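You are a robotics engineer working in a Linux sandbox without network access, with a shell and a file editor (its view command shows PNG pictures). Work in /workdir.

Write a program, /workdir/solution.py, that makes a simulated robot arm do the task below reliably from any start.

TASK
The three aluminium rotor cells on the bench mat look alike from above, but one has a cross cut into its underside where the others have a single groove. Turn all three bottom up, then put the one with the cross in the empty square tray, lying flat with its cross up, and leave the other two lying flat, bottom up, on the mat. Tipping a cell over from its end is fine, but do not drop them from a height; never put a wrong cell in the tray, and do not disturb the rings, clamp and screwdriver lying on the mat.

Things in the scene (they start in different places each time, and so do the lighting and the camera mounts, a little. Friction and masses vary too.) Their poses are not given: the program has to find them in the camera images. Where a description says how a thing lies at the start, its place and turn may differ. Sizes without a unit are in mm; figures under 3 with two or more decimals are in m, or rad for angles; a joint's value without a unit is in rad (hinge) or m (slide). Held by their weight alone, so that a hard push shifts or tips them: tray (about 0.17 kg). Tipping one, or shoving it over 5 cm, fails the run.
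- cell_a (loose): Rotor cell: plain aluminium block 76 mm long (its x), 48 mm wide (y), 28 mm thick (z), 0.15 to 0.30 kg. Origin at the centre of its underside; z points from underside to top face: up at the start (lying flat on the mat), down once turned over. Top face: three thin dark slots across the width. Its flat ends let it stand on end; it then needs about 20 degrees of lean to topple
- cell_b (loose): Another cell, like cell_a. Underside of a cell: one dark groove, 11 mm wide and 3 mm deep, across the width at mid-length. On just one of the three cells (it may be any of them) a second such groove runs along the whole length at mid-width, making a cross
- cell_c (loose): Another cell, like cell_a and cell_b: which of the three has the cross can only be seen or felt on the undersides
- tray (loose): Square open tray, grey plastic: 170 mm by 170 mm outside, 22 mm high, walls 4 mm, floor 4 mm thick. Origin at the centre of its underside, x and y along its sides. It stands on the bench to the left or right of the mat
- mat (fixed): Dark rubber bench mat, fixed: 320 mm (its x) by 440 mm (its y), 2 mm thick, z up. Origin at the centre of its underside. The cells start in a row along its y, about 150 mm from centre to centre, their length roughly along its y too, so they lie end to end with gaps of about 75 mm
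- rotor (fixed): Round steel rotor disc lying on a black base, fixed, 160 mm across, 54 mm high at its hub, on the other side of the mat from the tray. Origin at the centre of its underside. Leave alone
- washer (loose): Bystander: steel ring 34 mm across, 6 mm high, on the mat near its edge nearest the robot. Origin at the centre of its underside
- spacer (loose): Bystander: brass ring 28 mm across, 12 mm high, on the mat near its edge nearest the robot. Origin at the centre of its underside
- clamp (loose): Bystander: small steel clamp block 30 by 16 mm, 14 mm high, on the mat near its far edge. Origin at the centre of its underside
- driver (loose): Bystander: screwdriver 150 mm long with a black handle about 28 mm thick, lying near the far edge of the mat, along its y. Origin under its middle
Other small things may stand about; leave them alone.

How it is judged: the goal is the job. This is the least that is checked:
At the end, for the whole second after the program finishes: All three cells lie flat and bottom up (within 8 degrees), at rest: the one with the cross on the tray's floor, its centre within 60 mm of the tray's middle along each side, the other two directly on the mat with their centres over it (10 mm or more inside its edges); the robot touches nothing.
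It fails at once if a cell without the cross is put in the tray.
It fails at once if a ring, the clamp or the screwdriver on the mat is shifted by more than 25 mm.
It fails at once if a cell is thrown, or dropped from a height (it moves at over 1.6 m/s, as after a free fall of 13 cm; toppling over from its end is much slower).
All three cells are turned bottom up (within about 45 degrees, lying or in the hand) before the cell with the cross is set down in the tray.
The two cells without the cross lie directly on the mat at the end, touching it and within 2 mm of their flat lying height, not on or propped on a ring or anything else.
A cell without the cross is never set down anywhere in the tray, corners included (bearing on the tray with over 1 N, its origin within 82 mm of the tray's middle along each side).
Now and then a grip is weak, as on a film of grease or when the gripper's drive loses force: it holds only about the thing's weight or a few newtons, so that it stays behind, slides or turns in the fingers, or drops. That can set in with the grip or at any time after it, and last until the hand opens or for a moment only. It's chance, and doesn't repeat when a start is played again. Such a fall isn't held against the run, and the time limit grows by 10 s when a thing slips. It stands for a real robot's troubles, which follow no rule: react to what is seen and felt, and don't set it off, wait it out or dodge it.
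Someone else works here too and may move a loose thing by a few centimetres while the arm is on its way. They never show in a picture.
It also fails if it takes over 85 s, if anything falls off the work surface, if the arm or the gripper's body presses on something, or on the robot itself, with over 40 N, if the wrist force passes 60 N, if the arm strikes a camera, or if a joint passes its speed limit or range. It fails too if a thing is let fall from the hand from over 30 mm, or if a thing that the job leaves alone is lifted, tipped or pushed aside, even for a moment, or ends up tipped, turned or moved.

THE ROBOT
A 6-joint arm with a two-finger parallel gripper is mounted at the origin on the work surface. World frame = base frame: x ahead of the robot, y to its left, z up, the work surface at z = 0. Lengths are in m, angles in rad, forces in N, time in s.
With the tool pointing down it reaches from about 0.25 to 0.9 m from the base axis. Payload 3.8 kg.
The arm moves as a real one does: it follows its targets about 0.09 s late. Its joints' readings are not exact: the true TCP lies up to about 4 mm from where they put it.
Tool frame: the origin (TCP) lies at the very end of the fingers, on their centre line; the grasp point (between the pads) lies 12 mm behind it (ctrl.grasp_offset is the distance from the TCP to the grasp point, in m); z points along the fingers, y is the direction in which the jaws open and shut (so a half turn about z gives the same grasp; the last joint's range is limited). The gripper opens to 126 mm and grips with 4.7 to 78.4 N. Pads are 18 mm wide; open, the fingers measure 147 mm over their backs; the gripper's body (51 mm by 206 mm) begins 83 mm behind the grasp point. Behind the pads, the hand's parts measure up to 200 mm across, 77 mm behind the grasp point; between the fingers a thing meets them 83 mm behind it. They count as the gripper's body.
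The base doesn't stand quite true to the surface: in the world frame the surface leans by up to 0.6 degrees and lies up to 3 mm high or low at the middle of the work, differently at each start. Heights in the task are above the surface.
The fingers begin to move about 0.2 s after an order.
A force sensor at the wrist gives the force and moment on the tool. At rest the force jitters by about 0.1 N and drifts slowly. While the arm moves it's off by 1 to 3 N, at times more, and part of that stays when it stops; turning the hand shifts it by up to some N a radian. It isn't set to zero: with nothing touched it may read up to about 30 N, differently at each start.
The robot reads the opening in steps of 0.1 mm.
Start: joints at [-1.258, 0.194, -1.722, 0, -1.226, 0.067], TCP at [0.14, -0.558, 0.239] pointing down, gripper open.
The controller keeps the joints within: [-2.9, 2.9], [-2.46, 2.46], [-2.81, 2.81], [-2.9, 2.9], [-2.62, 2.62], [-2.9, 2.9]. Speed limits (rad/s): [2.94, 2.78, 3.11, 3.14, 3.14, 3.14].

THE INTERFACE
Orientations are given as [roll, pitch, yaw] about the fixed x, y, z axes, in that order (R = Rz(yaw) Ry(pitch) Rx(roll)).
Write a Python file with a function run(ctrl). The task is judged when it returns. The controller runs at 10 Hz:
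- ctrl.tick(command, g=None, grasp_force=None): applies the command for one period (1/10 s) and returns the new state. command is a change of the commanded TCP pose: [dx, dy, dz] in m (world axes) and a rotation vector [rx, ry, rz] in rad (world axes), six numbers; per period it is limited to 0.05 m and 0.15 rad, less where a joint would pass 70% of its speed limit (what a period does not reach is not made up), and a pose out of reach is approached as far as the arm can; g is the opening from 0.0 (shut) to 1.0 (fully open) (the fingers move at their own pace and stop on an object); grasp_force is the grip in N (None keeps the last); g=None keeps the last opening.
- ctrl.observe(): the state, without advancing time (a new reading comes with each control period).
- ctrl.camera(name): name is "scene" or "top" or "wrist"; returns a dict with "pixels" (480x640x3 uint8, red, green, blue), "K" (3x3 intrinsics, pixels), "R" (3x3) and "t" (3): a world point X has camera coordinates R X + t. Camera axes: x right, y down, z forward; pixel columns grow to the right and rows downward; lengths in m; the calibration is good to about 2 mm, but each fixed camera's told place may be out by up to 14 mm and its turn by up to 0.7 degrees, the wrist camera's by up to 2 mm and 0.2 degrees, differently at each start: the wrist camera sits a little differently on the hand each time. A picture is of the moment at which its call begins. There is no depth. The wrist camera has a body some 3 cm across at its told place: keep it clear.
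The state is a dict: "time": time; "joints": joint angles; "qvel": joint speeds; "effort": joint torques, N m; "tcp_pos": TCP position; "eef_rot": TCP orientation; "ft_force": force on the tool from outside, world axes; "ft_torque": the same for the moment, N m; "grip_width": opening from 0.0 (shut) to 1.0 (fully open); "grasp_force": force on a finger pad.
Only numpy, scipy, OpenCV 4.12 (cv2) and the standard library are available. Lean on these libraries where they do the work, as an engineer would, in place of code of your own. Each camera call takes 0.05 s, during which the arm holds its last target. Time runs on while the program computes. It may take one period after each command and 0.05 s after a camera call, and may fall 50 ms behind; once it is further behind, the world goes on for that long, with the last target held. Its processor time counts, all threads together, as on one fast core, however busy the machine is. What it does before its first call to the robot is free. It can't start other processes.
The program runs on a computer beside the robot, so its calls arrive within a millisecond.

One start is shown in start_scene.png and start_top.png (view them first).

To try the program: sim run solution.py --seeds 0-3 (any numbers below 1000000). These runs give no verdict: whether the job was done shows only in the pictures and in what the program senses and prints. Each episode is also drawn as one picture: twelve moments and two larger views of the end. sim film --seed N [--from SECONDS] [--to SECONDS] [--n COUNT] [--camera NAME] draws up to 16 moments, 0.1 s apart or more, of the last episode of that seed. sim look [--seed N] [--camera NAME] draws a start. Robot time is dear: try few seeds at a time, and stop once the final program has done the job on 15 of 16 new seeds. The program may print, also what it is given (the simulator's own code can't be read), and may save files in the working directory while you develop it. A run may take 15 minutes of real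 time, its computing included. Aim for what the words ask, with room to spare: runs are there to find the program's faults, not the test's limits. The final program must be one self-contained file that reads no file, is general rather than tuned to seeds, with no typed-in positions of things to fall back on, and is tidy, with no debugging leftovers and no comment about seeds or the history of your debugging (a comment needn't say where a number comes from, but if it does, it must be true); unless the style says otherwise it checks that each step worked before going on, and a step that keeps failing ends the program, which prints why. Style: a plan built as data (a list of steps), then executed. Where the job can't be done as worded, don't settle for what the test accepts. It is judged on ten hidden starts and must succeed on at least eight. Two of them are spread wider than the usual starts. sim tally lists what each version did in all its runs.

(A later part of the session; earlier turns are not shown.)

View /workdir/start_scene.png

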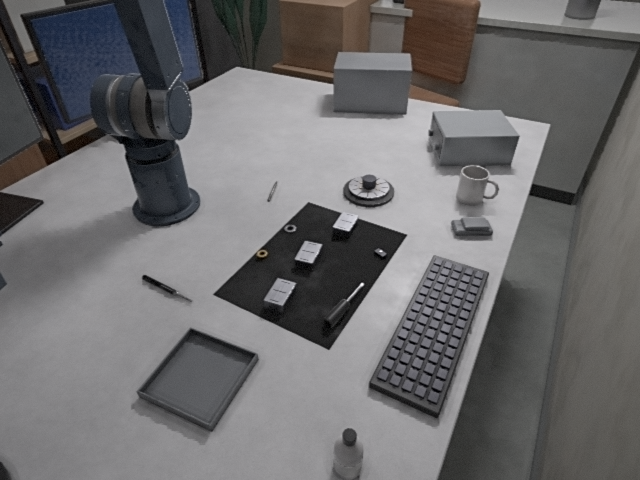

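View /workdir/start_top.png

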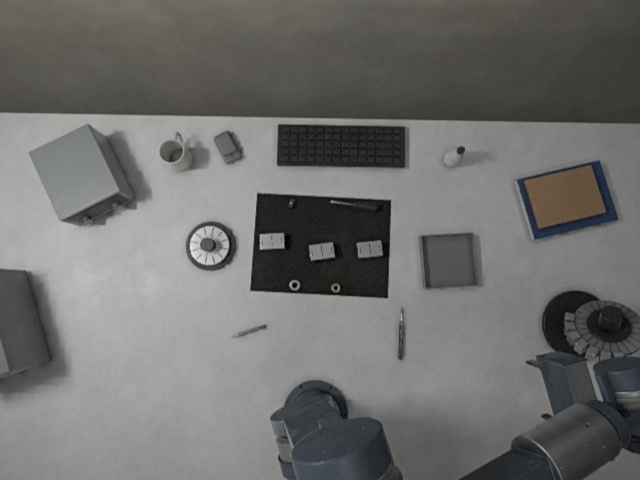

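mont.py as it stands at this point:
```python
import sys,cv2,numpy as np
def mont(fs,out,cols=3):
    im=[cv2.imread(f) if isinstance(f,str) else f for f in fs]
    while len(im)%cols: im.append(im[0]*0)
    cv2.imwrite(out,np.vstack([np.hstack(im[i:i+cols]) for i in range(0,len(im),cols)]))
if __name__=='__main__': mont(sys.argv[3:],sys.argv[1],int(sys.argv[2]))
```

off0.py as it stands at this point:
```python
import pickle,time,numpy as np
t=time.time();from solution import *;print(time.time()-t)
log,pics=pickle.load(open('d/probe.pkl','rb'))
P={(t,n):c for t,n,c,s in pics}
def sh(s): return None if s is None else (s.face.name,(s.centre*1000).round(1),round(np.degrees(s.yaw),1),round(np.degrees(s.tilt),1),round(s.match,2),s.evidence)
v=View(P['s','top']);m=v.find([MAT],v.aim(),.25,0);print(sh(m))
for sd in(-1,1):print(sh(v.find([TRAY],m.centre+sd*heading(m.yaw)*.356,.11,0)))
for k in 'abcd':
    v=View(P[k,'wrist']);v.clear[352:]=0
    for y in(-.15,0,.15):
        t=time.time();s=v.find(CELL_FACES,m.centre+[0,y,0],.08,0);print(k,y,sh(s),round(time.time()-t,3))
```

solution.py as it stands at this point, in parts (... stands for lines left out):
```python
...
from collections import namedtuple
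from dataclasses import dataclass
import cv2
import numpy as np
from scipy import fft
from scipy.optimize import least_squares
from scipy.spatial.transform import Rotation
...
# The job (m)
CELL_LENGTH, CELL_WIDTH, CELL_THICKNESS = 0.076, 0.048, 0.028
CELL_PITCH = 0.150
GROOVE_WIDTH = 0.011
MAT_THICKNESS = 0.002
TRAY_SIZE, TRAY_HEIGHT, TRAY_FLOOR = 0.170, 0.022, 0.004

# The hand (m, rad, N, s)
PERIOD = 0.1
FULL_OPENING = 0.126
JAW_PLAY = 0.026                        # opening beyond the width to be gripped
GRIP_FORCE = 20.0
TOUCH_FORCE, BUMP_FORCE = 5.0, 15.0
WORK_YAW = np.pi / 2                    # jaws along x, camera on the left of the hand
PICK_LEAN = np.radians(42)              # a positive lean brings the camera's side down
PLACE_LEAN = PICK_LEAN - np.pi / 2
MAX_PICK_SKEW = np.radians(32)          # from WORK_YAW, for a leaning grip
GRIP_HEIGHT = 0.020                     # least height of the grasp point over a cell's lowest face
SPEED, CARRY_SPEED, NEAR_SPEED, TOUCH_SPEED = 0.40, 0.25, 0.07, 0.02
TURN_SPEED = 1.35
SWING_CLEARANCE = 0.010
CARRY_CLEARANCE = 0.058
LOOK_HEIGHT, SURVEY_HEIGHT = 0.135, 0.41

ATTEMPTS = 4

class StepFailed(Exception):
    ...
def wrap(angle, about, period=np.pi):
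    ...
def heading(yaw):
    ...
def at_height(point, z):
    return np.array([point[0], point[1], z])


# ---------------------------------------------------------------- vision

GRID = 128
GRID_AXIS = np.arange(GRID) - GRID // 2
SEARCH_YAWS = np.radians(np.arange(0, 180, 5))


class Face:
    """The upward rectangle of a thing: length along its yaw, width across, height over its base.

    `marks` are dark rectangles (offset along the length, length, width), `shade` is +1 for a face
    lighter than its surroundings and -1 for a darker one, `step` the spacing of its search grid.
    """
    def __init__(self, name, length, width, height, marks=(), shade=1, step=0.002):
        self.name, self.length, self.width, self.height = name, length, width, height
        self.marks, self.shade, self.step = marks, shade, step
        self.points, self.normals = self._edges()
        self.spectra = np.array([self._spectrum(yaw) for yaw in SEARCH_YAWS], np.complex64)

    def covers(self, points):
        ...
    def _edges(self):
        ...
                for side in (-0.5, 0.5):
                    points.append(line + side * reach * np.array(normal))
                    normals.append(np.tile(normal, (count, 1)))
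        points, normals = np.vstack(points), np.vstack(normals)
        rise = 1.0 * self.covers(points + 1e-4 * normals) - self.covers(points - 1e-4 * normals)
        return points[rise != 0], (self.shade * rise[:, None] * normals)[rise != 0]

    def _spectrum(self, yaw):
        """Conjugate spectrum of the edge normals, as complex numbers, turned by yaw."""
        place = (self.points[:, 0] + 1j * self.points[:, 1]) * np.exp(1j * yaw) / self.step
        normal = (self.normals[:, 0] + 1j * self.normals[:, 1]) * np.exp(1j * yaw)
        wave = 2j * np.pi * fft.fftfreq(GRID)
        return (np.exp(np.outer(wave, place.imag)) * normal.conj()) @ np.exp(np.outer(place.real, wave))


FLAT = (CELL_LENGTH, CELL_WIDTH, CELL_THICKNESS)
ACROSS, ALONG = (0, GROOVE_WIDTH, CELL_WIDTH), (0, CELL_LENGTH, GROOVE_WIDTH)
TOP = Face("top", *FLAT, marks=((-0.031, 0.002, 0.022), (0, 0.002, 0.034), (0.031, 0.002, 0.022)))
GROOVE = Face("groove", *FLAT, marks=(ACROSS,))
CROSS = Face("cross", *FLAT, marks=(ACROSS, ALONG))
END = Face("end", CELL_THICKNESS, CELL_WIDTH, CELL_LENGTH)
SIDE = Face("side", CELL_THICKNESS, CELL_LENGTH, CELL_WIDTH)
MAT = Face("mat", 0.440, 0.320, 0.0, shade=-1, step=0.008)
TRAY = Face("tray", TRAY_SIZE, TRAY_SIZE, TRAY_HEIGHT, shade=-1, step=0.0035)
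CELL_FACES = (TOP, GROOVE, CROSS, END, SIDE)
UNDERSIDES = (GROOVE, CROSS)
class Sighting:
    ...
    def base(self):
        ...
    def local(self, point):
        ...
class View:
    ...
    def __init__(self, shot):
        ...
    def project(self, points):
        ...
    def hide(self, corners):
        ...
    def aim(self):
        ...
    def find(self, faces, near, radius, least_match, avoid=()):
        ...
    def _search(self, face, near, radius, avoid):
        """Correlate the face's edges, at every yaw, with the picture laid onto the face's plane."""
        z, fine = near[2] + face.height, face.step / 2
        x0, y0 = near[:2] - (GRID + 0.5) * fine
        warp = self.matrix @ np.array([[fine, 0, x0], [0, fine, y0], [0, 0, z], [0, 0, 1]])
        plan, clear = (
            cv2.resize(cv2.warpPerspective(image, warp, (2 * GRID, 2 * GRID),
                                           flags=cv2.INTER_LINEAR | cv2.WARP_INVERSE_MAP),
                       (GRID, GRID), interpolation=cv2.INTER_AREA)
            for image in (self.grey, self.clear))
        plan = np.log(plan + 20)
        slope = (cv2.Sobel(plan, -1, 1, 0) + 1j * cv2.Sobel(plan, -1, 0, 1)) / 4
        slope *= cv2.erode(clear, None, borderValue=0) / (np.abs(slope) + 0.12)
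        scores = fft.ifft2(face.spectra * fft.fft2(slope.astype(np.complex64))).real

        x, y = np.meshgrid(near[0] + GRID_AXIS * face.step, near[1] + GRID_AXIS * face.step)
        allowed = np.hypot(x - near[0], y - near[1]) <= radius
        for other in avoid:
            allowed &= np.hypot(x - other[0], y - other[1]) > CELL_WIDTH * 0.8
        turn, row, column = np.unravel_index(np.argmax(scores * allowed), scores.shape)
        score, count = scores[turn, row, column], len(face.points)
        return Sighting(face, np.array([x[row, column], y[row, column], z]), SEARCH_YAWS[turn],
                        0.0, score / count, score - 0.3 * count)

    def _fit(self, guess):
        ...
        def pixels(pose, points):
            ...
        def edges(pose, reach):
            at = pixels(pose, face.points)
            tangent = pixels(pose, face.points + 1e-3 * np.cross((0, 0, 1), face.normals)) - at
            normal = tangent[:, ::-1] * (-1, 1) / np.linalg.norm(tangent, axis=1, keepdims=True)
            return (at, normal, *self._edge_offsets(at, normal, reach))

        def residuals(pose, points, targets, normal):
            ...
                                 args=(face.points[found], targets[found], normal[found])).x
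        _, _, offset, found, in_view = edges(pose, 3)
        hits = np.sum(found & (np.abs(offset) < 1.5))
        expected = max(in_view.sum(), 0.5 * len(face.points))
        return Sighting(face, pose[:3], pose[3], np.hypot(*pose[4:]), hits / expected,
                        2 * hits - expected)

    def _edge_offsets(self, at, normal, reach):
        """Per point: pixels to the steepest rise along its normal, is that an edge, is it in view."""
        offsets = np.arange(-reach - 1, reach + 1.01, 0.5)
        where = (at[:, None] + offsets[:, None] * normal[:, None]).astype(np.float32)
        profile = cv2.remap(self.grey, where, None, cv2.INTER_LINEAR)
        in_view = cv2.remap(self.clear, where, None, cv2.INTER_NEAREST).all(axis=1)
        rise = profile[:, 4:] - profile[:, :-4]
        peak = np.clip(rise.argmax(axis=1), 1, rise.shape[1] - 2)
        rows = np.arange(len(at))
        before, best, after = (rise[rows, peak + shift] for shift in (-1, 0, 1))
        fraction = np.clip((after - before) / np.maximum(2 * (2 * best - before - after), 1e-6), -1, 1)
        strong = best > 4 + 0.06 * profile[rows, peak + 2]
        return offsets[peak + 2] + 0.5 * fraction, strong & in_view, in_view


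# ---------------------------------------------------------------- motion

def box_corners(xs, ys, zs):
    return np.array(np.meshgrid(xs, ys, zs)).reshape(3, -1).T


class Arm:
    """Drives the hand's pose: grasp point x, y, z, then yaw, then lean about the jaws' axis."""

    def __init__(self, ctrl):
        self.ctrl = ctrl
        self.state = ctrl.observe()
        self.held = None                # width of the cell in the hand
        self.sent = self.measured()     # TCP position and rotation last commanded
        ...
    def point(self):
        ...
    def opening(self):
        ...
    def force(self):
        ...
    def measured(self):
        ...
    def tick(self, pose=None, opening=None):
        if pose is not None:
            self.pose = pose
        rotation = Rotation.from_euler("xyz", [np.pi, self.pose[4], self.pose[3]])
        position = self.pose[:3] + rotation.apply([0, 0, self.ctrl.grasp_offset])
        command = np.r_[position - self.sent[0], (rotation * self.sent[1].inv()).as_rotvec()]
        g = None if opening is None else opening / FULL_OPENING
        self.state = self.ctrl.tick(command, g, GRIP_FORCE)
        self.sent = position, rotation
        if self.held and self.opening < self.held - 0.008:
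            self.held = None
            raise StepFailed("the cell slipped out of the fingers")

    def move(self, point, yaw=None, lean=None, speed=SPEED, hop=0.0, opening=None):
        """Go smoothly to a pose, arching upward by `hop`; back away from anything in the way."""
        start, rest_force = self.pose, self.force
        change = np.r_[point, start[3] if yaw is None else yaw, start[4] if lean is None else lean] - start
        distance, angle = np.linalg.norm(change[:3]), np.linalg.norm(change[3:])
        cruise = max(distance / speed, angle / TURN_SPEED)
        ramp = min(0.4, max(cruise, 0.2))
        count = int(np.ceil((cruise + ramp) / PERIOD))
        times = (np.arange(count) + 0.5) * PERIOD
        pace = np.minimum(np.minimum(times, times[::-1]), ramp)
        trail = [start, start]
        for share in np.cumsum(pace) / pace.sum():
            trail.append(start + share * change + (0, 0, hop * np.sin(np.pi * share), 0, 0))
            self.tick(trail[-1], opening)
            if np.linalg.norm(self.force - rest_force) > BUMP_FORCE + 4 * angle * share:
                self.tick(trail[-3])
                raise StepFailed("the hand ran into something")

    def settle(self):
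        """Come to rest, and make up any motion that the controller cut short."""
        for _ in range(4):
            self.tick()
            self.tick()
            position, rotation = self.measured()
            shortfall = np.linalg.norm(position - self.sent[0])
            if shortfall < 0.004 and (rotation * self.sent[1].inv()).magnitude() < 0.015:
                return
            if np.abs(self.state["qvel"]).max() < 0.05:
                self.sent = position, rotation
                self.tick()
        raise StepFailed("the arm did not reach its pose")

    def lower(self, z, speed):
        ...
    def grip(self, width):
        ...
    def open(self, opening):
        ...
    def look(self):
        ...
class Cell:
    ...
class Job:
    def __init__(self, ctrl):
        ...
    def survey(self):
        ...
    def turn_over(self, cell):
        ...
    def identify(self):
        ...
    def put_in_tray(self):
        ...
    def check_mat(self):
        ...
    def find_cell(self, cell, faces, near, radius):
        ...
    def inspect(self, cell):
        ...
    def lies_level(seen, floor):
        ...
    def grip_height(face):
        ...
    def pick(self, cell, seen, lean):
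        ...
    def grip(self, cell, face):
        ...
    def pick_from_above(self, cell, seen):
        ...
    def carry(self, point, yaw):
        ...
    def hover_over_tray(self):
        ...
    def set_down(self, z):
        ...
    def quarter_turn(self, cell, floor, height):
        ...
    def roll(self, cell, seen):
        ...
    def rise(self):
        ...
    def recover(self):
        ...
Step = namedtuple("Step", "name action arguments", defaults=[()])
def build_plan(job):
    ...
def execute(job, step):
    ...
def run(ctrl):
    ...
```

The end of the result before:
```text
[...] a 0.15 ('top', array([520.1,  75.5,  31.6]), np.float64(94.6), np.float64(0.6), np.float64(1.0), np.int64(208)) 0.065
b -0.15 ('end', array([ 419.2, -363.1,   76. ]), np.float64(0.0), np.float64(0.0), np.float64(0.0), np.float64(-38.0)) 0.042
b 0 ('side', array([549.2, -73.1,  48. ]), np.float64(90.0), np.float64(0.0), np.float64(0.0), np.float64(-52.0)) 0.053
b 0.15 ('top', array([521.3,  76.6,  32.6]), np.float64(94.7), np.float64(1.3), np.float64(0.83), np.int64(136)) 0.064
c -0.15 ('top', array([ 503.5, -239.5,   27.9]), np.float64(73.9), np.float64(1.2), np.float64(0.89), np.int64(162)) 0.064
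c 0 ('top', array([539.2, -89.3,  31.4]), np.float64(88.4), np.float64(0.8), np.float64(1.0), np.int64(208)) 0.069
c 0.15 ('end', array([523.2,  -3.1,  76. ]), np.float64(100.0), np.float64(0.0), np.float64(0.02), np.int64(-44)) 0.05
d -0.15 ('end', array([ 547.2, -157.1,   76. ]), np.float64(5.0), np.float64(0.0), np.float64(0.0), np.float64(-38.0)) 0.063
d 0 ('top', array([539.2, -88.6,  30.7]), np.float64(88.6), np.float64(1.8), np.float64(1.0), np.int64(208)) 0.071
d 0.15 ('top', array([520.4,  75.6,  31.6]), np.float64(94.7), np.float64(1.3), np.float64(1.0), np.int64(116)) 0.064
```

```bash
cd /workdir; sed -i 's/np.argmax(scores \* allowed)/np.argmax(np.where(allowed, scores, -np.inf))/' solution.py
cat > tail.py <<'E'

# ---- debug
import pickle as _pk, os as _os
_L=[];_F=[];_S={}
_vi=View.__init__
def _init(self,shot): _vi(self,shot); self.shot=shot
View.__init__=_init
_find=View.find
def _f(self,faces,near,radius,least,avoid=()):
    s=_find(self,faces,near,radius,least,avoid)
    t=_S['c'].observe()['time']
    d=None if s is None else (s.face.name,s.centre.copy(),s.yaw,s.tilt,s.match,s.evidence)
    _F.append((t,self.shot,self.clear,[f.name for f in faces],near.copy(),radius,d))
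    _S['txt'].append(f"{t:5.1f} see "+('None '+faces[0].name if s is None else f"{s.face.name} {(s.centre*1000).round(1)} yaw {np.degrees(s.yaw):.1f} tilt {np.degrees(s.tilt):.1f} m {s.match:.2f}"))
    return s
View.find=_f
_tick=Arm.tick
def _t(self,pose=None,opening=None):
    try:_tick(self,pose,opening)
    finally:_L.append((self.state,self.pose.copy(),self.sent[0],self.held))
Arm.tick=_t
_low=Arm.lower
def _l(self,z,speed):
    f=self.force; n=len(_L); r=_low(self,z,speed)
    if r or speed<.05:_S['txt'].append(f"{self.state['time']:5.1f} lower to {z*1000:.1f} touched {r} at {self.pose[2]*1000:.1f} maxF {max(l[0]['ft_force'][2] for l in _L[n:])-f[2]:.1f}")
    return r
Arm.lower=_l
_run=run
def print(*a): _S['txt'].append(' '.join(map(str,a)))
def run(ctrl):
    import builtins
    _S['c']=ctrl;_S['txt']=[]
    try:_run(ctrl)
    finally:
        tag='%08x'%(hash(tuple(np.round(_L[0][0]['ft_force'],0)))&0xffffffff)
        _pk.dump((_L,_F,_S['txt']),open(f'd/r_{tag}.pkl','wb'))
        builtins.print('log',tag,'j6',np.round([min(l[0]['joints'][5] for l in _L),max(l[0]['joints'][5] for l in _L)],2))
        builtins.print('\n'.join(x for x in _S['txt'] if _VERB or not(' see ' in x or ' lower ' in x)))
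E
cat > dbg.sh <<'E'
#!/bin/bash
(cat solution.py tail.py; echo "_VERB=${2:-0}"; cat ${3:-/dev/null}) > dbg.py; sim run dbg.py --seeds $1
E
cat > show.py <<'E'
import sys,pickle,cv2,numpy as np
from solution import *
from mont import mont
FA={f.name:f for f in (*CELL_FACES,MAT,TRAY)}
def draw(e):
    t,shot,clear,faces,near,rad,d=e
    im=shot['pixels'][:,:,::-1].copy();v=View(shot)
    cv2.drawContours(im,cv2.findContours(clear,cv2.RETR_LIST,cv2.CHAIN_APPROX_SIMPLE)[0],-1,(255,120,0),1)
    if d:
        for p in v.project(Rotation.from_euler('z',d[2]).apply(FA[d[0]].points)+d[1]): cv2.circle(im,tuple(map(int,p.round())),1,(0,0,255),-1)
    cv2.putText(im,f"{t:.1f} {d[0]+' %.2f'%d[4] if d else None}",(10,400),0,1,(0,255,255),2)
    return cv2.resize(im[:410],None,fx=.75,fy=.75,interpolation=cv2.INTER_AREA)
if __name__=='__main__':
    L,F,T=pickle.load(open(f'd/r_{sys.argv[1]}.pkl','rb'))
    a,b=map(float,sys.argv[2:4]) if len(sys.argv)>2 else (0,999)
    mont([draw(e) for e in F if a<=e[0]<=b],'d/m.png',4)
    print('\n'.join(x for x in T if x[:5].strip().replace('.','').isdigit() and a<=float(x[:5])<=b))
E
chmod +x dbg.sh; ./dbg.sh 0 1
```

```text
seed 0: ran (19.05 s, 0.05 s of it while the program computed)
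  peaks (forces smoothed over 0.04 s; joint_speed as a share of its limit): {'wrist_N': 1.8, 'joint_speed': 0.69}
  printed:
    log 1eb30135 j6 [-1.95  0.06]
      0.1 see mat [547.2 -85.1   0. ] yaw 85.0 tilt 0.0 m 1.00
      0.1 see None tray
      0.1 see tray [532.  327.1  22. ] yaw 7.0 tilt 0.0 m 0.75
      2.9 see mat [534.7 -85.9   2.3] yaw 85.9 tilt 0.1 m 1.00
      2.9 see top [ 501.6 -238.2   26.5] yaw 74.5 tilt 0.8 m 1.00
      2.9 see top [537.8 -89.6  30.2] yaw 88.6 tilt 2.2 m 1.00
      2.9 see top [519.1  74.   33.6] yaw 94.5 tilt 1.1 m 1.00
      2.9 s  done: survey the bench
      4.5 see top [ 502.5 -236.2   25.9] yaw 74.4 tilt 1.6 m 1.00
      6.3 see None top
      6.2 s  could not turn the right cell over: lost sight of the right cell
      8.2 see top [ 502.5 -236.2   26. ] yaw 74.4 tilt 1.5 m 1.00
     10.1 see None top
     10.1 s  could not turn the right cell over: lost sight of the right cell
     12.1 see top [ 502.5 -236.2   26.1] yaw 74.4 tilt 1.5 m 1.00
     13.9 see None top
     13.8 s  could not turn the right cell over: lost sight of the right cell
     15.9 see top [ 502.5 -236.2   26.1] yaw 74.4 tilt 1.5 m 1.00
     17.8 see None top
     17.7 s  could not turn the right cell over: lost sight of the right cell
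    Stopped: could not turn the right cell over in 4 attempts.
seed 0 drawn, picture: /workdir/pics/film_2_0.png
1 run
```

```bash
cd /workdir; python3 show.py 1eb30135 0 7 >/dev/null
```

View /workdir/d/m.png

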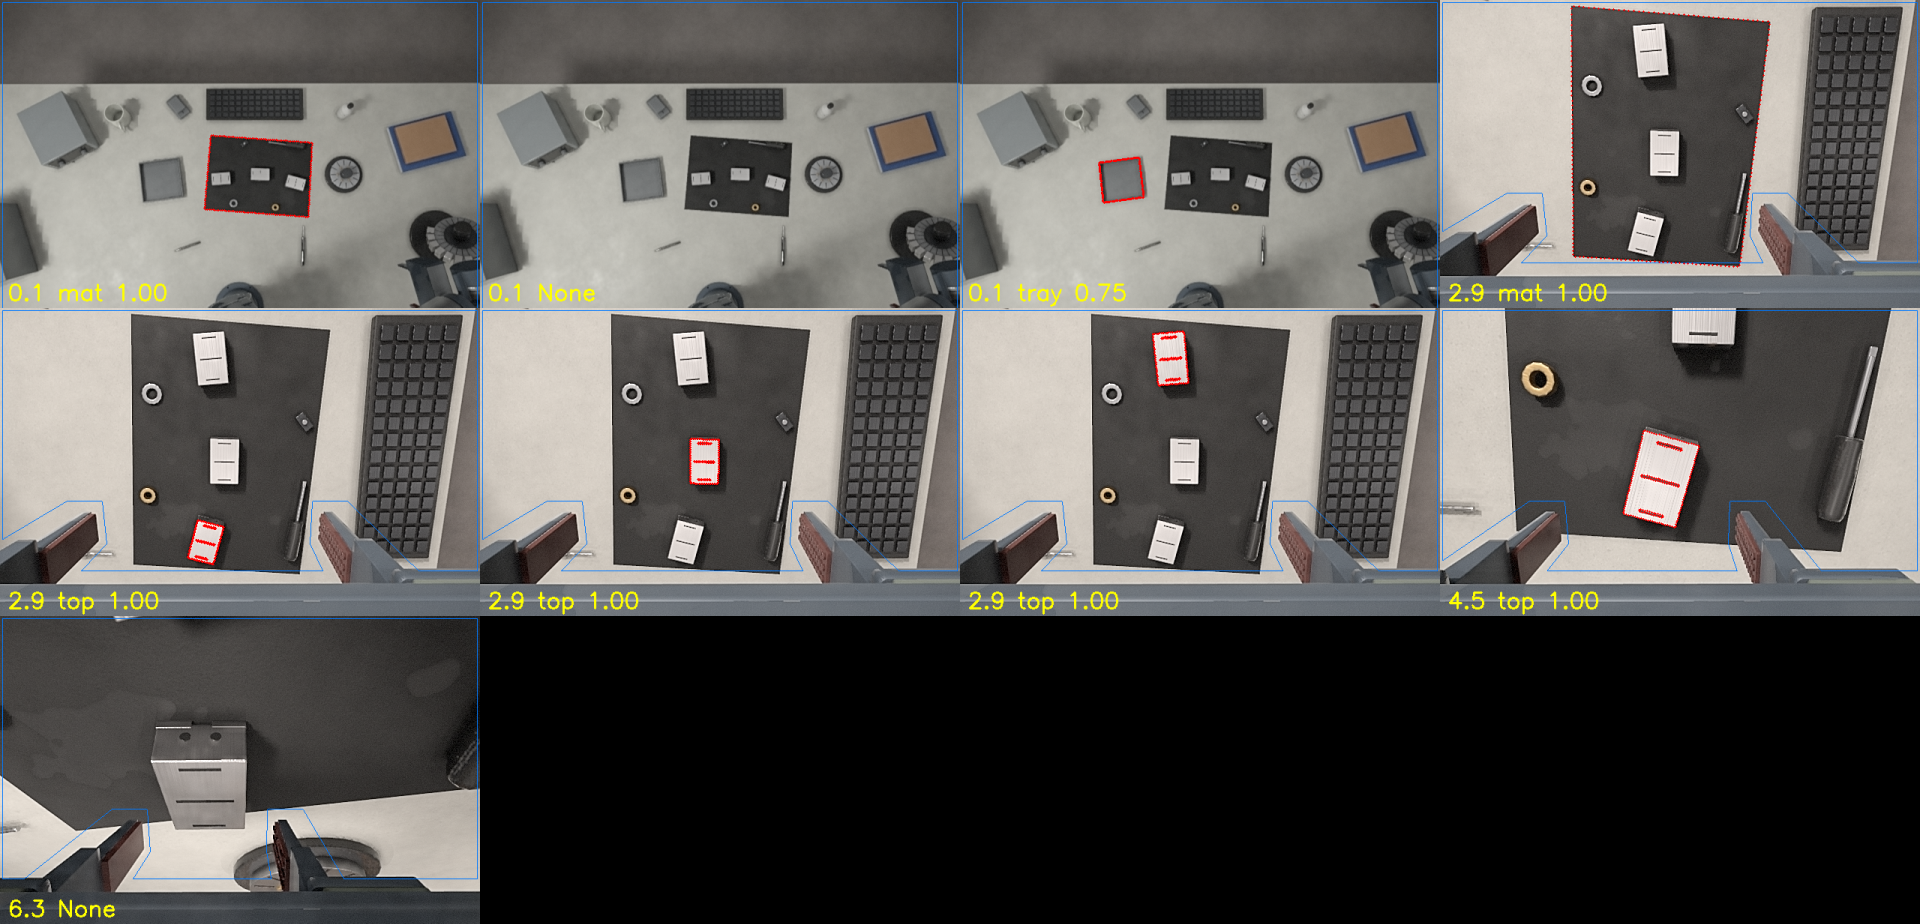

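```bash
cd /workdir; cat > off1.py <<'E'
from show import *
L,F,T=pickle.load(open('d/r_1eb30135.pkl','rb'))
e=F[8];v=View(e[1]);v.clear=e[2]
g=v._search(TOP,e[4],.06,());print(g);s=v._fit(g);print(s)
o=[draw((*e[:6],(x.face.name,x.centre,x.yaw,0,x.match))) for x in (g,s)]
cv2.imwrite('d/m.png',cv2.resize(np.hstack(o),None,fx=2,fy=2))
for l in L[:62]: print(round(l[0]['time'],2),((l[0]['tcp_pos']-l[2])*1000).round(1),l[0]['qvel'].round(1),l[0]['ft_force'].round(1))
E
python3 off1.py
```

View /workdir/d/m.png

```text
Sighting(face=<solution.Face object at 0x7fc31a91ef90>, centre=array([ 0.50850609, -0.21416444,  0.02588356]), yaw=np.float64(1.3089969389957472), tilt=0.0, match=np.float32(0.37042317), evidence=np.float32(14.648018))
Sighting(face=<solution.Face object at 0x7fc31a91ef90>, centre=array([ 0.50948508, -0.2120441 ,  0.02750365]), yaw=np.float64(1.306119245230385), tilt=np.float64(0.024750871040118035), match=np.float64(0.36538461538461536), evidence=np.int64(-56))
0.15 [-2.2 -3.2 -0.5] [ 0.  -0.   0.   0.   0.  -0.1] [  5.7  11.2 -18.6]
0.25 [ -6.7 -10.8  -1.5] [ 0.1 -0.1 -0.1  0.   0.  -0.3] [  5.1  10.2 -18.9]
0.35 [-10.3 -17.2  -2.4] [ 0.2 -0.2 -0.2  0.   0.  -0.5] [  4.9  12.  -17.7]
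0.45 [-14. -22.  -4.] [ 0.4 -0.3 -0.2 -0.  -0.1 -0.7] [  4.9  10.7 -17.9]
0.55 [-16.  -24.4  -4.7] [ 0.5 -0.4 -0.3  0.  -0.1 -0.8] [  4.3  11.3 -20.2]
0.65 [-15.7 -24.3  -4.3] [ 0.5 -0.4 -0.2 -0.  -0.1 -0.8] [  3.8  12.5 -18.4]
0.75 [-15.2 -24.   -3.8] [ 0.5 -0.3 -0.2  0.  -0.1 -0.8] [  2.    9.9 -17.7]
0.85 [-14.9 -24.   -3.6] [ 0.6 -0.3 -0.1  0.  -0.1 -0.8] [  3.8   9.5 -18.4]
0.95 [-14.6 -23.9  -3.5] [ 0.6 -0.3 -0.1 -0.  -0.2 -0.7] [  2.4   9.5 -19.4]
1.05 [-14.4 -23.9  -3.4] [ 0.6 -0.2 -0.1  0.  -0.2 -0.7] [  2.7  10.4 -18.3]
1.15 [-14.2 -23.8  -3.3] [ 0.6 -0.2 -0.   0.  -0.2 -0.7] [  3.1  10.  -18.7]
1.25 [-14.  -23.7  -3.3] [ 0.6 -0.1 -0.  -0.  -0.2 -0.7] [  2.    9.4 -18.1]
1.35 [-15.  -22.6  -5. ] [ 0.6 -0.1  0.  -0.  -0.2 -0.7] [  1.5  10.1 -20. ]
1.45 [-16.6 -21.3  -7.4] [ 0.6 -0.1  0.1 -0.  -0.2 -0.7] [  1.5   7.6 -19.1]
1.55 [-16.7 -21.3  -7.7] [ 0.6 -0.   0.1 -0.  -0.1 -0.7] [  1.5   9.2 -18.3]
1.65 [-16.4 -21.5  -6.8] [ 0.6  0.   0.2 -0.  -0.1 -0.7] [  2.1   8.8 -17.6]
1.75 [-16.4 -21.5  -4.5] [ 0.6  0.   0.2 -0.  -0.1 -0.7] [  1.6   8.4 -18.7]
1.85 [-16.3 -21.5  -2.9] [ 0.6  0.1  0.3 -0.  -0.1 -0.7] [  2.6   6.8 -19. ]
1.95 [-16.3 -21.5  -2.8] [ 0.6  0.2  0.3 -0.  -0.1 -0.7] [  3.5   6.6 -19.2]
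2.05 [-16.3 -21.6  -2.9] [ 0.6  0.2  0.3  0.  -0.1 -0.8] [  3.6   6.4 -18.4]
2.15 [-16.2 -21.6  -2.8] [ 0.5  0.2  0.4 -0.  -0.1 -0.8] [  1.6   6.7 -19.1]
2.25 [-16.2 -21.6  -2.7] [ 0.5  0.3  0.4  0.  -0.1 -0.8] [  3.1   5.4 -17.6]
2.35 [-14.1 -19.3  -1.8] [ 0.4  0.3  0.4 -0.  -0.1 -0.8] [  3.3   5.6 -18.9]
2.45 [ -9.7 -14.2  -0.2] [ 0.3  0.2  0.3  0.  -0.1 -0.6] [  3.6   6.5 -18.7]
2.55 [-5.3 -8.9  1.2] [ 0.2  0.2  0.2  0.  -0.1 -0.4] [  4.    5.6 -18.4]
2.65 [-1.4 -3.8  2.6] [ 0.1  0.1  0.1  0.  -0.  -0.2] [  4.5   5.5 -18.3]
2.75 [ 0.1 -1.3  2.6] [ 0.  0.  0. -0. -0. -0.] [  3.8   5.3 -18.7]
2.85 [-0.2 -1.2  1.9] [-0.  0. -0.  0. -0. -0.] [  3.5   4.6 -18.5]
3.0 [0.4 1.3 5.2] [-0.  0. -0. -0.  0. -0.] [  3.6   4.4 -18.6]
3.1 [ 2.5  7.8 14.5] [-0.1 -0.  -0.1 -0.   0.2 -0.1] [  4.2   6.4 -16.8]
3.2 [ 5.1 12.6 20.5] [-0.2  0.  -0.4 -0.   0.3 -0.2] [  3.9   5.  -17.6]
3.3 [ 5.1 16.5 25.4] [-0.3  0.  -0.5 -0.   0.5 -0.3] [  3.9   4.9 -18.3]
3.4 [ 5.4 18.6 28.5] [-0.4  0.1 -0.5  0.   0.6 -0.4] [  3.1   4.5 -17.4]
3.5 [ 4.8 18.5 28.2] [-0.4  0.1 -0.5 -0.   0.6 -0.4] [  4.4   5.4 -19.5]
3.6 [ 4.4 18.2 27.8] [-0.4  0.2 -0.4  0.   0.6 -0.4] [  2.8   4.9 -19.9]
3.7 [ 4.6 18.1 27.8] [-0.4  0.3 -0.3  0.   0.6 -0.4] [  3.6   4.2 -18.1]
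3.8 [ 4.7 18.1 27.9] [-0.4  0.3 -0.3 -0.   0.6 -0.4] [  4.2   4.4 -17.8]
3.9 [ 3.9 16.  24.6] [-0.4  0.3 -0.2  0.   0.5 -0.3] [  3.8   4.  -20.1]
4.0 [ 2.  11.8 17.5] [-0.3  0.3 -0.1  0.   0.4 -0.3] [  2.5   5.  -19.7]
4.1 [ 0.3  7.2 10.1] [-0.2  0.2 -0.1  0.   0.3 -0.2] [  3.6   3.8 -19.5]
4.2 [-0.5  2.4  3.6] [-0.1  0.1 -0.   0.   0.1 -0.1] [  3.8   4.  -19. ]
4.3 [-0.3 -0.3  0.8] [-0.  0.  0.  0.  0. -0.] [  3.8   4.5 -19. ]
4.4 [ 0.3 -0.1  0.8] [ 0. -0.  0.  0.  0. -0.] [  3.4   4.9 -18.6]
4.55 [ 0.9 -0.3  1.9] [ 0.   0.  -0.  -0.   0.1  0.2] [  4.2   5.1 -18.4]
4.65 [ 0.1 -2.6  3.4] [ 0.2 -0.  -0.2 -0.4  0.3  0.6] [  4.    3.8 -18.1]
4.75 [-1.3 -4.1  4.9] [ 0.4 -0.  -0.3 -0.9  0.4  1.2] [  3.1   3.2 -17.4]
4.85 [-2.4 -4.7  8.4] [ 0.6 -0.  -0.4 -1.3  0.4  1.8] [  3.1   3.6 -18.7]
4.95 [-2.6 -4.  13.6] [ 0.6  0.2 -0.4 -1.5  0.1  2.1] [  3.4   5.1 -17. ]
5.05 [-1.9 -2.5 15. ] [ 0.6  0.5 -0.2 -1.5 -0.   2.2] [  2.4   4.7 -17.4]
5.15 [-1.  -0.9 12.7] [ 0.5  0.6 -0.  -1.2 -0.5  1.8] [  0.9   5.2 -18.4]
5.25 [-4.3  0.5  6.5] [ 0.4  0.6  0.  -0.7 -0.5  1.3] [  2.9   4.5 -17.1]
5.35 [-6.6  1.   0.9] [ 0.2  0.4  0.1 -0.4 -0.4  0.7] [  3.1   6.3 -16.9]
5.45 [-5.7  0.8 -2.4] [ 0.1  0.2  0.1 -0.2 -0.2  0.3] [  3.1   6.1 -17.1]
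5.55 [-4.8 -0.1 -2.5] [ 0.   0.   0.  -0.1 -0.1  0.1] [  3.1   6.1 -16.5]
5.65 [-3.4 -1.  -0.6] [ 0.  0.  0. -0. -0.  0.] [  2.8   5.9 -16.1]
5.75 [-1.7 -1.6  1.8] [ 0.1  0.   0.  -0.1 -0.1  0.2] [  2.7   5.1 -16. ]
5.85 [ 2.8 -0.2  3.9] [ 0.1  0.1  0.  -0.  -0.   0.1] [  3.6   6.1 -16.5]
5.95 [4.  1.  3.3] [ 0.  0. -0. -0. -0.  0.] [  3.6   5.8 -16.5]
6.05 [3.7 0.9 2.8] [ 0.  0.  0. -0. -0.  0.] [  3.    5.7 -16.2]
6.15 [3.2 0.9 1.8] [-0.  0.  0. -0. -0.  0.] [  3.1   5.9 -16.6]
6.25 [2.9 0.9 1.3] [ 0.  0. -0.  0.  0.  0.] [  3.    5.8 -16.6]
6.4 [2.  0.9 0.9] [-0.  0. -0.  0. -0. -0.] [  3.2   5.8 -16.6]
```

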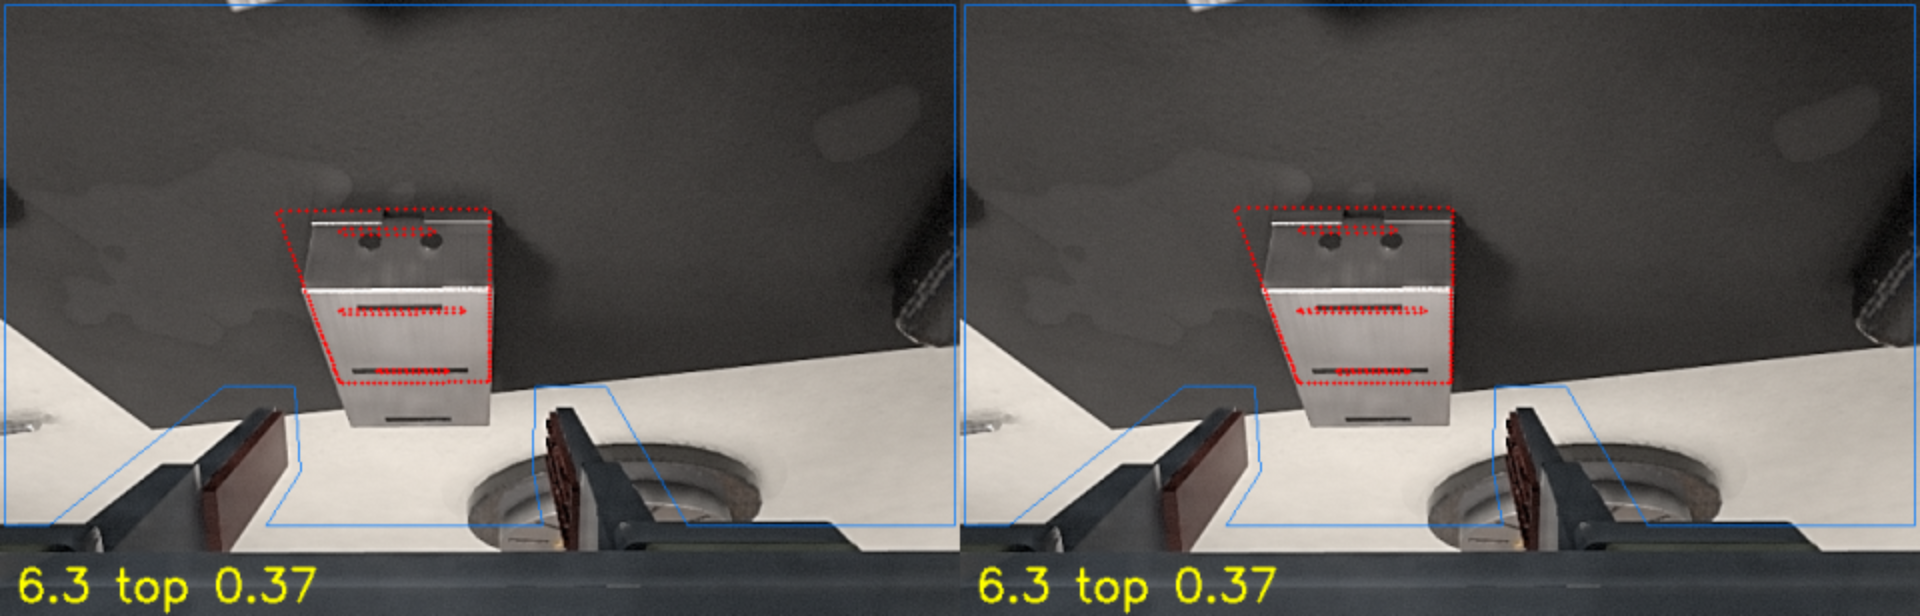

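```bash
cd /workdir; python3 - <<'E'
s=open('solution.py').read()
def rep(a,b):
    global s
    assert s.count(a)==1,a
    s=s.replace(a,b)
rep('''        self.spectra = np.array([self._spectrum(yaw) for yaw in SEARCH_YAWS], np.complex64)
''','''        self.outline = (np.abs(self.points[:, :2]) > np.array([length, width]) / 2 - 1e-6).any(axis=1)
        self.signed = self._spectra(1 - EITHER_SHADE * self.outline, 1)
        self.unsigned = self._spectra(EITHER_SHADE * self.outline, 2)
''')
a=s.index('    def _spectrum');b=s.index('FLAT = ')
s=s[:a]+'''    def _spectra(self, weights, power):
        """Per search yaw, the conjugate spectrum of the normals as complex numbers.

        Raising them to the power 2 makes them blind to which side of an edge is the lighter.
        """
        wave = 2j * np.pi * fft.fftfreq(GRID)
        spectra = []
        for turn in np.exp(1j * SEARCH_YAWS):
            place = self.points @ (1, 1j, 0) * turn / self.step
            normal = weights * (self.normals @ (1, 1j, 0) * turn).conj() ** power
            spectra.append((np.exp(np.outer(wave, place.imag)) * normal) @ np.exp(np.outer(place.real, wave)))
        return np.array(spectra, np.complex64)


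'''+s[b:]
rep('''SEARCH_YAWS = np.radians(np.arange(0, 180, 5))
''','''SEARCH_YAWS = np.radians(np.arange(0, 180, 5))
EITHER_SHADE = 0.65     # share of an outline's score that does not depend on the background's shade
''')
rep('''        scores = fft.ifft2(face.spectra * fft.fft2(slope.astype(np.complex64))).real
''','''        slope = slope.astype(np.complex64)
        scores = fft.ifft2(face.signed * fft.fft2(slope)
                           + face.unsigned * fft.fft2(slope * np.exp(1j * np.angle(slope)))).real
''')
rep("self._edge_offsets(at, normal, reach))","self._edge_offsets(at, normal, reach, face.outline))")
rep("def _edge_offsets(self, at, normal, reach):","def _edge_offsets(self, at, normal, reach, either_shade):")
rep('''        peak = np.clip(''','''        rise = np.maximum(rise, -0.5 * rise * either_shade[:, None])
        peak = np.clip(''')
rep("np.linalg.norm(change[3:])","np.abs(change[3:]).sum()")
rep("TURN_SPEED = 1.35","TURN_SPEED = 1.2")
open('solution.py','w').write(s)
E
cat > replay.py <<'E'
from show import *
import glob,time
for f in ([f'd/r_{a}.pkl' for a in sys.argv[1:]] or glob.glob('d/r_*.pkl')):
  L,F,T=pickle.load(open(f,'rb'))
  for t,shot,clear,faces,near,rad,d in F:
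    v=View(shot);v.clear=clear;t0=time.time()
    s=v.find([FA[n] for n in faces],near,rad,0)
    print(f[4:12],round(t,1),None if d is None else (d[0],(d[1]*1000).round(1),round(float(d[4]),2)),'->',s.face.name,(s.centre*1000).round(1),round(np.degrees(s.tilt),1),round(s.match,2),round(time.time()-t0,3))
E
python3 replay.py; python3 off0.py
cat >> k2.py <<'E'
print()
for x in (.36,.42,.5):
  for y in (-.25,0,.25):
    q=[0,.3,-2,0,-1,-1.5];Q=[]
    for l in np.radians(np.arange(-48,43,6)):
        R=Ro.from_euler('xyz',[np.pi,l,np.pi/2]).as_matrix();q=ik(np.array([x,y,.03])+R[:,2]*.0115,R,q);Q.append(q)
    print(x,y,(abs(np.diff(Q,axis=0)).max(0)/np.radians(6)).round(2),Q[0].round(2),Q[-1].round(2))
E
python3 k2.py | tail -9
```

```text
1eb30135 0.1 ('mat', array([547.2, -85.1,   0. ]), 1.0) -> mat [547.2 -85.1   0. ] 0.0 1.0 0.025
1eb30135 0.1 None -> tray [ 541.2 -440.1   22. ] 0.0 0.06 0.02
1eb30135 0.1 ('tray', array([532. , 327.1,  22. ]), 0.75) -> tray [532.  327.1  22. ] 0.0 0.75 0.023
1eb30135 2.9 ('mat', array([534.7, -85.9,   2.3]), 1.0) -> mat [534.7 -85.9   2.3] 0.1 1.0 0.019
1eb30135 2.9 ('top', array([ 501.6, -238.2,   26.5]), 1.0) -> top [ 501.6 -238.1   26.6] 0.7 1.0 0.021
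1eb30135 2.9 ('top', array([537.8, -89.6,  30.2]), 1.0) -> top [537.8 -89.6  30.2] 2.2 1.0 0.02
1eb30135 2.9 ('top', array([519.1,  74. ,  33.6]), 1.0) -> top [519.1  74.   33.6] 1.1 1.0 0.02
1eb30135 4.5 ('top', array([ 502.5, -236.2,   25.9]), 1.0) -> top [ 502.5 -236.2   25.9] 1.6 1.0 0.073
1eb30135 6.3 None -> top [ 503.1 -236.6   30.6] 2.0 0.75 0.017
1eb30135 8.2 ('top', array([ 502.5, -236.2,   26. ]), 1.0) -> top [ 502.5 -236.2   26. ] 1.5 1.0 0.08
1eb30135 10.1 None -> top [ 502.6 -237.5   29.8] 0.3 0.96 0.017
1eb30135 12.1 ('top', array([ 502.5, -236.2,   26.1]), 1.0) -> top [ 502.5 -236.2   26.1] 1.5 1.0 0.071
1eb30135 13.9 None -> top [ 502.6 -237.4   29.7] 0.2 0.95 0.018
1eb30135 15.9 ('top', array([ 502.5, -236.2,   26.1]), 1.0) -> top [ 502.5 -236.2   26.1] 1.5 1.0 0.073
1eb30135 17.8 None -> top [ 502.7 -237.2   30. ] 0.4 0.92 0.018
0.8356571197509766
('mat', array([547.2, -85.1,   0. ]), np.float64(85.0), np.float64(0.0), np.float64(1.0), np.int64(190))
('tray', array([ 537.5, -446.3,   22. ]), np.float64(10.9), np.float64(0.0), np.float64(0.18), np.int64(-124))
('tray', array([532.1, 327.1,  22. ]), np.float64(7.0), np.float64(0.0), np.float64(0.76), np.int64(98))
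a -0.15 ('end', array([ 537.2, -159.3,   73. ]), np.float64(0.6), np.float64(1.8), np.float64(0.16), np.float64(-26.0)) 0.061
a 0 ('top', array([539. , -88.4,  31.5]), np.float64(88.6), np.float64(2.0), np.float64(1.0), np.int64(208)) 0.074
a 0.15 ('top', array([520.1,  75.5,  31.6]), np.float64(94.6), np.float64(0.6), np.float64(1.0), np.int64(208)) 0.072
b -0.15 ('end', array([ 531.2, -313.1,   76. ]), np.float64(0.0), np.float64(0.0), np.float64(0.0), np.float64(-38.0)) 0.051
b 0 ('end', array([532.2, -93.1,  76. ]), np.float64(89.0), np.float64(0.7), np.float64(0.58), np.float64(6.0)) 0.067
b 0.15 ('top', array([521.3,  76.6,  32.6]), np.float64(94.7), np.float64(1.2), np.float64(0.83), np.int64(136)) 0.076
c -0.15 ('top', array([ 503.5, -238.6,   28.6]), np.float64(74.1), np.float64(1.0), np.float64(0.93), np.int64(180)) 0.075
c 0 ('top', array([539.2, -89.3,  31.4]), np.float64(88.4), np.float64(0.8), np.float64(1.0), np.int64(208)) 0.073
c 0.15 ('end', array([531.1,  -5.8,  78.1]), np.float64(86.8), np.float64(3.8), np.float64(0.22), np.int64(-27)) 0.053
d -0.15 ('end', array([ 543.2, -157.1,   76. ]), np.float64(5.0), np.float64(0.0), np.float64(0.0), np.float64(-38.0)) 0.058
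d 0 ('top', array([539.2, -88.6,  30.7]), np.float64(88.6), np.float64(1.8), np.float64(1.0), np.int64(208)) 0.069
d 0.15 ('top', array([520.4,  75.6,  31.6]), np.float64(94.7), np.float64(1.3), np.float64(1.0), np.int64(116)) 0.066
0.36 -0.25 [0.68 0.68 0.58 2.16 0.91 2.56] [-0.89  0.7  -1.73  0.49 -1.44 -2.72] [-0.07  0.31 -2.49 -1.27 -0.77 -0.5 ]
0.36 0 [0.97 0.75 0.38 1.56 0.77 2.16] [-0.55  0.47 -2.14  0.75 -1.18 -2.66] [ 0.62  0.39 -2.31 -0.69 -1.03 -0.41]
0.36 0.25 [0.93 0.68 0.52 1.84 0.87 2.4 ] [ 0.01  0.38 -2.29  1.19 -0.93 -2.54] [ 0.98  0.63 -1.87 -0.4  -1.3  -0.35]
0.42 -0.25 [0.63 0.65 0.57 1.98 0.91 2.31] [-0.82  0.75 -1.62  0.53 -1.47 -2.65] [-0.05  0.39 -2.35 -1.2  -0.8  -0.57]
0.42 0 [0.83 0.67 0.36 1.53 0.79 1.97] [-0.49  0.53 -2.02  0.78 -1.2  -2.59] [ 0.54  0.46 -2.2  -0.72 -1.05 -0.47]
0.42 0.25 [0.8  0.63 0.51 1.72 0.86 2.14] [ 0.02  0.45 -2.16  1.15 -0.95 -2.46] [ 0.9   0.68 -1.78 -0.44 -1.32 -0.42]
0.5 -0.25 [0.56 0.62 0.57 1.78 0.9  2.01] [-0.74  0.83 -1.46  0.58 -1.5  -2.56] [-0.03  0.49 -2.16 -1.12 -0.84 -0.67]
0.5 0 [0.69 0.59 0.34 1.46 0.79 1.73] [-0.42  0.62 -1.85  0.8  -1.23 -2.5 ] [ 0.47  0.56 -2.02 -0.74 -1.08 -0.56]
0.5 0.25 [0.67 0.6  0.49 1.57 0.85 1.84] [ 0.02  0.55 -1.97  1.1  -0.99 -2.37] [ 0.81  0.77 -1.63 -0.49 -1.35 -0.5 ]
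```

```bash
cd /workdir; python3 - <<'E'
s=open('solution.py').read()
def rep(a,b):
    global s
    assert s.count(a)==1,a
    s=s.replace(a,b)
rep('''class Arm:
''','''def jacobian(joints):
    """TCP twist per unit speed of each joint."""
    rotation, position, axes, origins = np.eye(3), np.zeros(3), [], []
    for angle, axis, link in zip(joints, JOINT_AXES, LINKS):
        axes.append(rotation @ axis)
        origins.append(position)
        rotation = rotation @ cv2.Rodrigues(angle * axis)[0]
        position = position + rotation @ link
    return np.c_[np.cross(axes, position - np.array(origins)), axes].T


class Arm:
''')
rep('''# The hand (m''','''# The arm with its joints at zero: axes, offsets from each joint to the next or the TCP, rad/s
JOINT_AXES = np.array([(0, 0, 1), (0, 1, 0), (0, -1, 0), (0, 0, 1), (0, -1, 0), (0, 0, 1)], float)
LINKS = np.array([(0, 0.015, 0.310), (0, 0, 0.460), (0, 0, 0.516), (0, 0, 0), (0, 0, 0), (0, -0.054, 0.348)])
JOINT_SPEEDS = 0.6 * np.array([2.94, 2.78, 3.11, 3.14, 3.14, 3.14])

# The hand (m''')
a=s.index('    def tick(');b=s.index('        if self.held and self.opening <')
s=s[:a]+'''    def command_for(self, pose):
        """The command that takes the hand to a pose, and the TCP position and rotation there."""
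        rotation = Rotation.from_euler("xyz", [np.pi, pose[4], pose[3]])
        position = pose[:3] + rotation.apply([0, 0, self.ctrl.grasp_offset])
        return np.r_[position - self.sent[0], (rotation * self.sent[1].inv()).as_rotvec()], (position, rotation)

    def joint_load(self, pose):
        """The joint speed needed to reach a pose in one period, as a share of what is allowed."""
        joints = np.add(self.state["joints"], PERIOD * np.asarray(self.state["qvel"]))
        change = np.linalg.lstsq(jacobian(joints), self.command_for(pose)[0], rcond=None)[0]
        return np.max(np.abs(change) / (JOINT_SPEEDS * PERIOD))

    def tick(self, pose=None, opening=None):
        if pose is not None:
            self.pose = pose
        command, self.sent = self.command_for(self.pose)
        self.state = self.ctrl.tick(command, None if opening is None else opening / FULL_OPENING, GRIP_FORCE)
'''+s[b:]
a=s.index('        distance, angle =');b=s.index('    def settle')
s=s[:a]+'''        angle = np.linalg.norm(change[3:])
        cruise = max(np.linalg.norm(change[:3]) / speed, angle / TURN_SPEED, 0.1)
        ramp = min(0.35, cruise)

        def pose_at(time):
            """The pose along a trapezoidal speed profile."""
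            share = np.maximum(time - np.array([0, ramp, cruise, cruise + ramp]), 0) ** 2 @ (1, -1, -1, 1)
            share /= 2 * ramp * cruise
            return start + share * change + (0, 0, hop * np.sin(np.pi * share), 0, 0)

        time, trail = 0.0, [start, start]
        while time < cruise + ramp - 1e-6:
            time += PERIOD / np.clip(self.joint_load(pose_at(time + PERIOD)), 1, 5)
            trail.append(pose_at(time))
            self.tick(trail[-1], opening)
            turned = np.linalg.norm((self.pose - start)[3:])
            if np.linalg.norm(self.force - rest_force) > BUMP_FORCE + 4 * turned:
                self.tick(trail[-3])
                raise StepFailed("the hand ran into something")

'''+s[b:]
rep("TURN_SPEED = 1.2","TURN_SPEED = 1.35")
open('solution.py','w').write(s)
E
./dbg.sh 0 1
```

```text
seed 0: ran (70.8 s, 0.2 s of it while the program computed)
  peaks (forces smoothed over 0.04 s; joint_speed as a share of its limit): {'wrist_N': 42.4, 'joint_speed': 0.62}
  printed:
    log 951ae652 j6 [-2.53  0.06]
      0.1 see mat [547.2 -85.1   0. ] yaw 85.0 tilt 0.0 m 1.00
      0.1 see None tray
      0.1 see tray [532.  327.1  22. ] yaw 7.0 tilt 0.0 m 0.75
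      2.8 see mat [534.7 -86.    2.3] yaw 85.9 tilt 0.1 m 1.00
      2.8 see top [ 501.6 -238.2   26.4] yaw 74.4 tilt 0.8 m 1.00
      2.8 see top [537.8 -88.9  33.9] yaw 88.5 tilt 1.7 m 1.00
      2.8 see top [519.1  74.   33.6] yaw 94.5 tilt 1.1 m 1.00
      2.8 s  done: survey the bench
      4.2 see top [ 502.5 -236.1   26. ] yaw 74.4 tilt 1.7 m 1.00
      5.6 see top [ 502.6 -237.6   29.6] yaw 74.3 tilt 0.5 m 0.88
     10.1 lower to 29.6 touched True at 38.3 maxF 33.2
     10.6 see end [ 522.7 -229.2   73.7] yaw 90.8 tilt 2.3 m 0.83
     16.1 lower to 10.3 touched True at 25.0 maxF 25.4
     18.0 see cross [ 523.7 -238.8   31.2] yaw 90.0 tilt 0.6 m 1.00
     17.9 s  done: turn the right cell over
     19.1 see top [538.8 -89.4  29.8] yaw 88.6 tilt 0.5 m 1.00
     20.2 see top [539.6 -90.2  31.6] yaw 88.5 tilt 0.4 m 0.93
     24.4 lower to 31.6 touched True at 41.0 maxF 25.7
     24.9 see None end
     24.8 s  could not turn the middle cell over: the middle cell did not stay on its end
     26.4 see end [535.3 -83.2  77.9] yaw 90.6 tilt 0.5 m 1.00
     32.9 lower to 11.9 touched True at 25.2 maxF 33.7
     35.1 see groove [531.5 -82.5  32. ] yaw 90.7 tilt 0.1 m 1.00
     35.0 s  done: turn the middle cell over
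     36.5 see top [520.8  73.6  31.1] yaw 94.6 tilt 1.0 m 1.00
     38.0 see None top
     37.9 s  could not turn the left cell over: lost sight of the left cell
     40.3 see top [520.8  73.6  31.1] yaw 94.6 tilt 0.7 m 1.00
     41.8 see top [521.8  73.4  32.7] yaw 94.4 tilt 0.1 m 0.95
     46.3 lower to 32.7 touched True at 42.2 maxF 37.9
     46.7 see None end
     46.7 s  could not turn the left cell over: the left cell did not stay on its end
     48.6 see end [543.4  72.   77.8] yaw 90.8 tilt 0.8 m 1.00
     55.0 lower to 11.8 touched True at 25.9 maxF 35.6
     56.8 see groove [543.5  63.8  32.8] yaw 90.7 tilt 0.2 m 1.00
     56.8 s  done: turn the left cell over
     56.8 s  done: identify the cell with the cross
     58.3 see cross [ 523.7 -238.9   30.7] yaw 90.0 tilt 0.9 m 1.00
     59.1 see cross [ 523.9 -239.    30.4] yaw 90.1 tilt 0.7 m 1.00
     64.0 see tray [521.6 321.5  23.8] yaw 8.2 tilt 0.0 m 0.94
     65.5 lower to 14.4 touched True at 28.4 maxF 43.0
     66.7 see cross [520.  325.9  35.2] yaw 97.2 tilt 0.7 m 1.00
     66.7 s  done: put it in the tray
     68.4 see groove [531.5 -82.5  32. ] yaw 90.7 tilt 0.2 m 1.00
     69.4 see groove [543.5  63.8  32.9] yaw 90.7 tilt 0.1 m 1.00
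     69.4 s  done: check the cells on the mat
    Finished.
seed 0 drawn, picture: /workdir/pics/film_3_0.png
1 run
```

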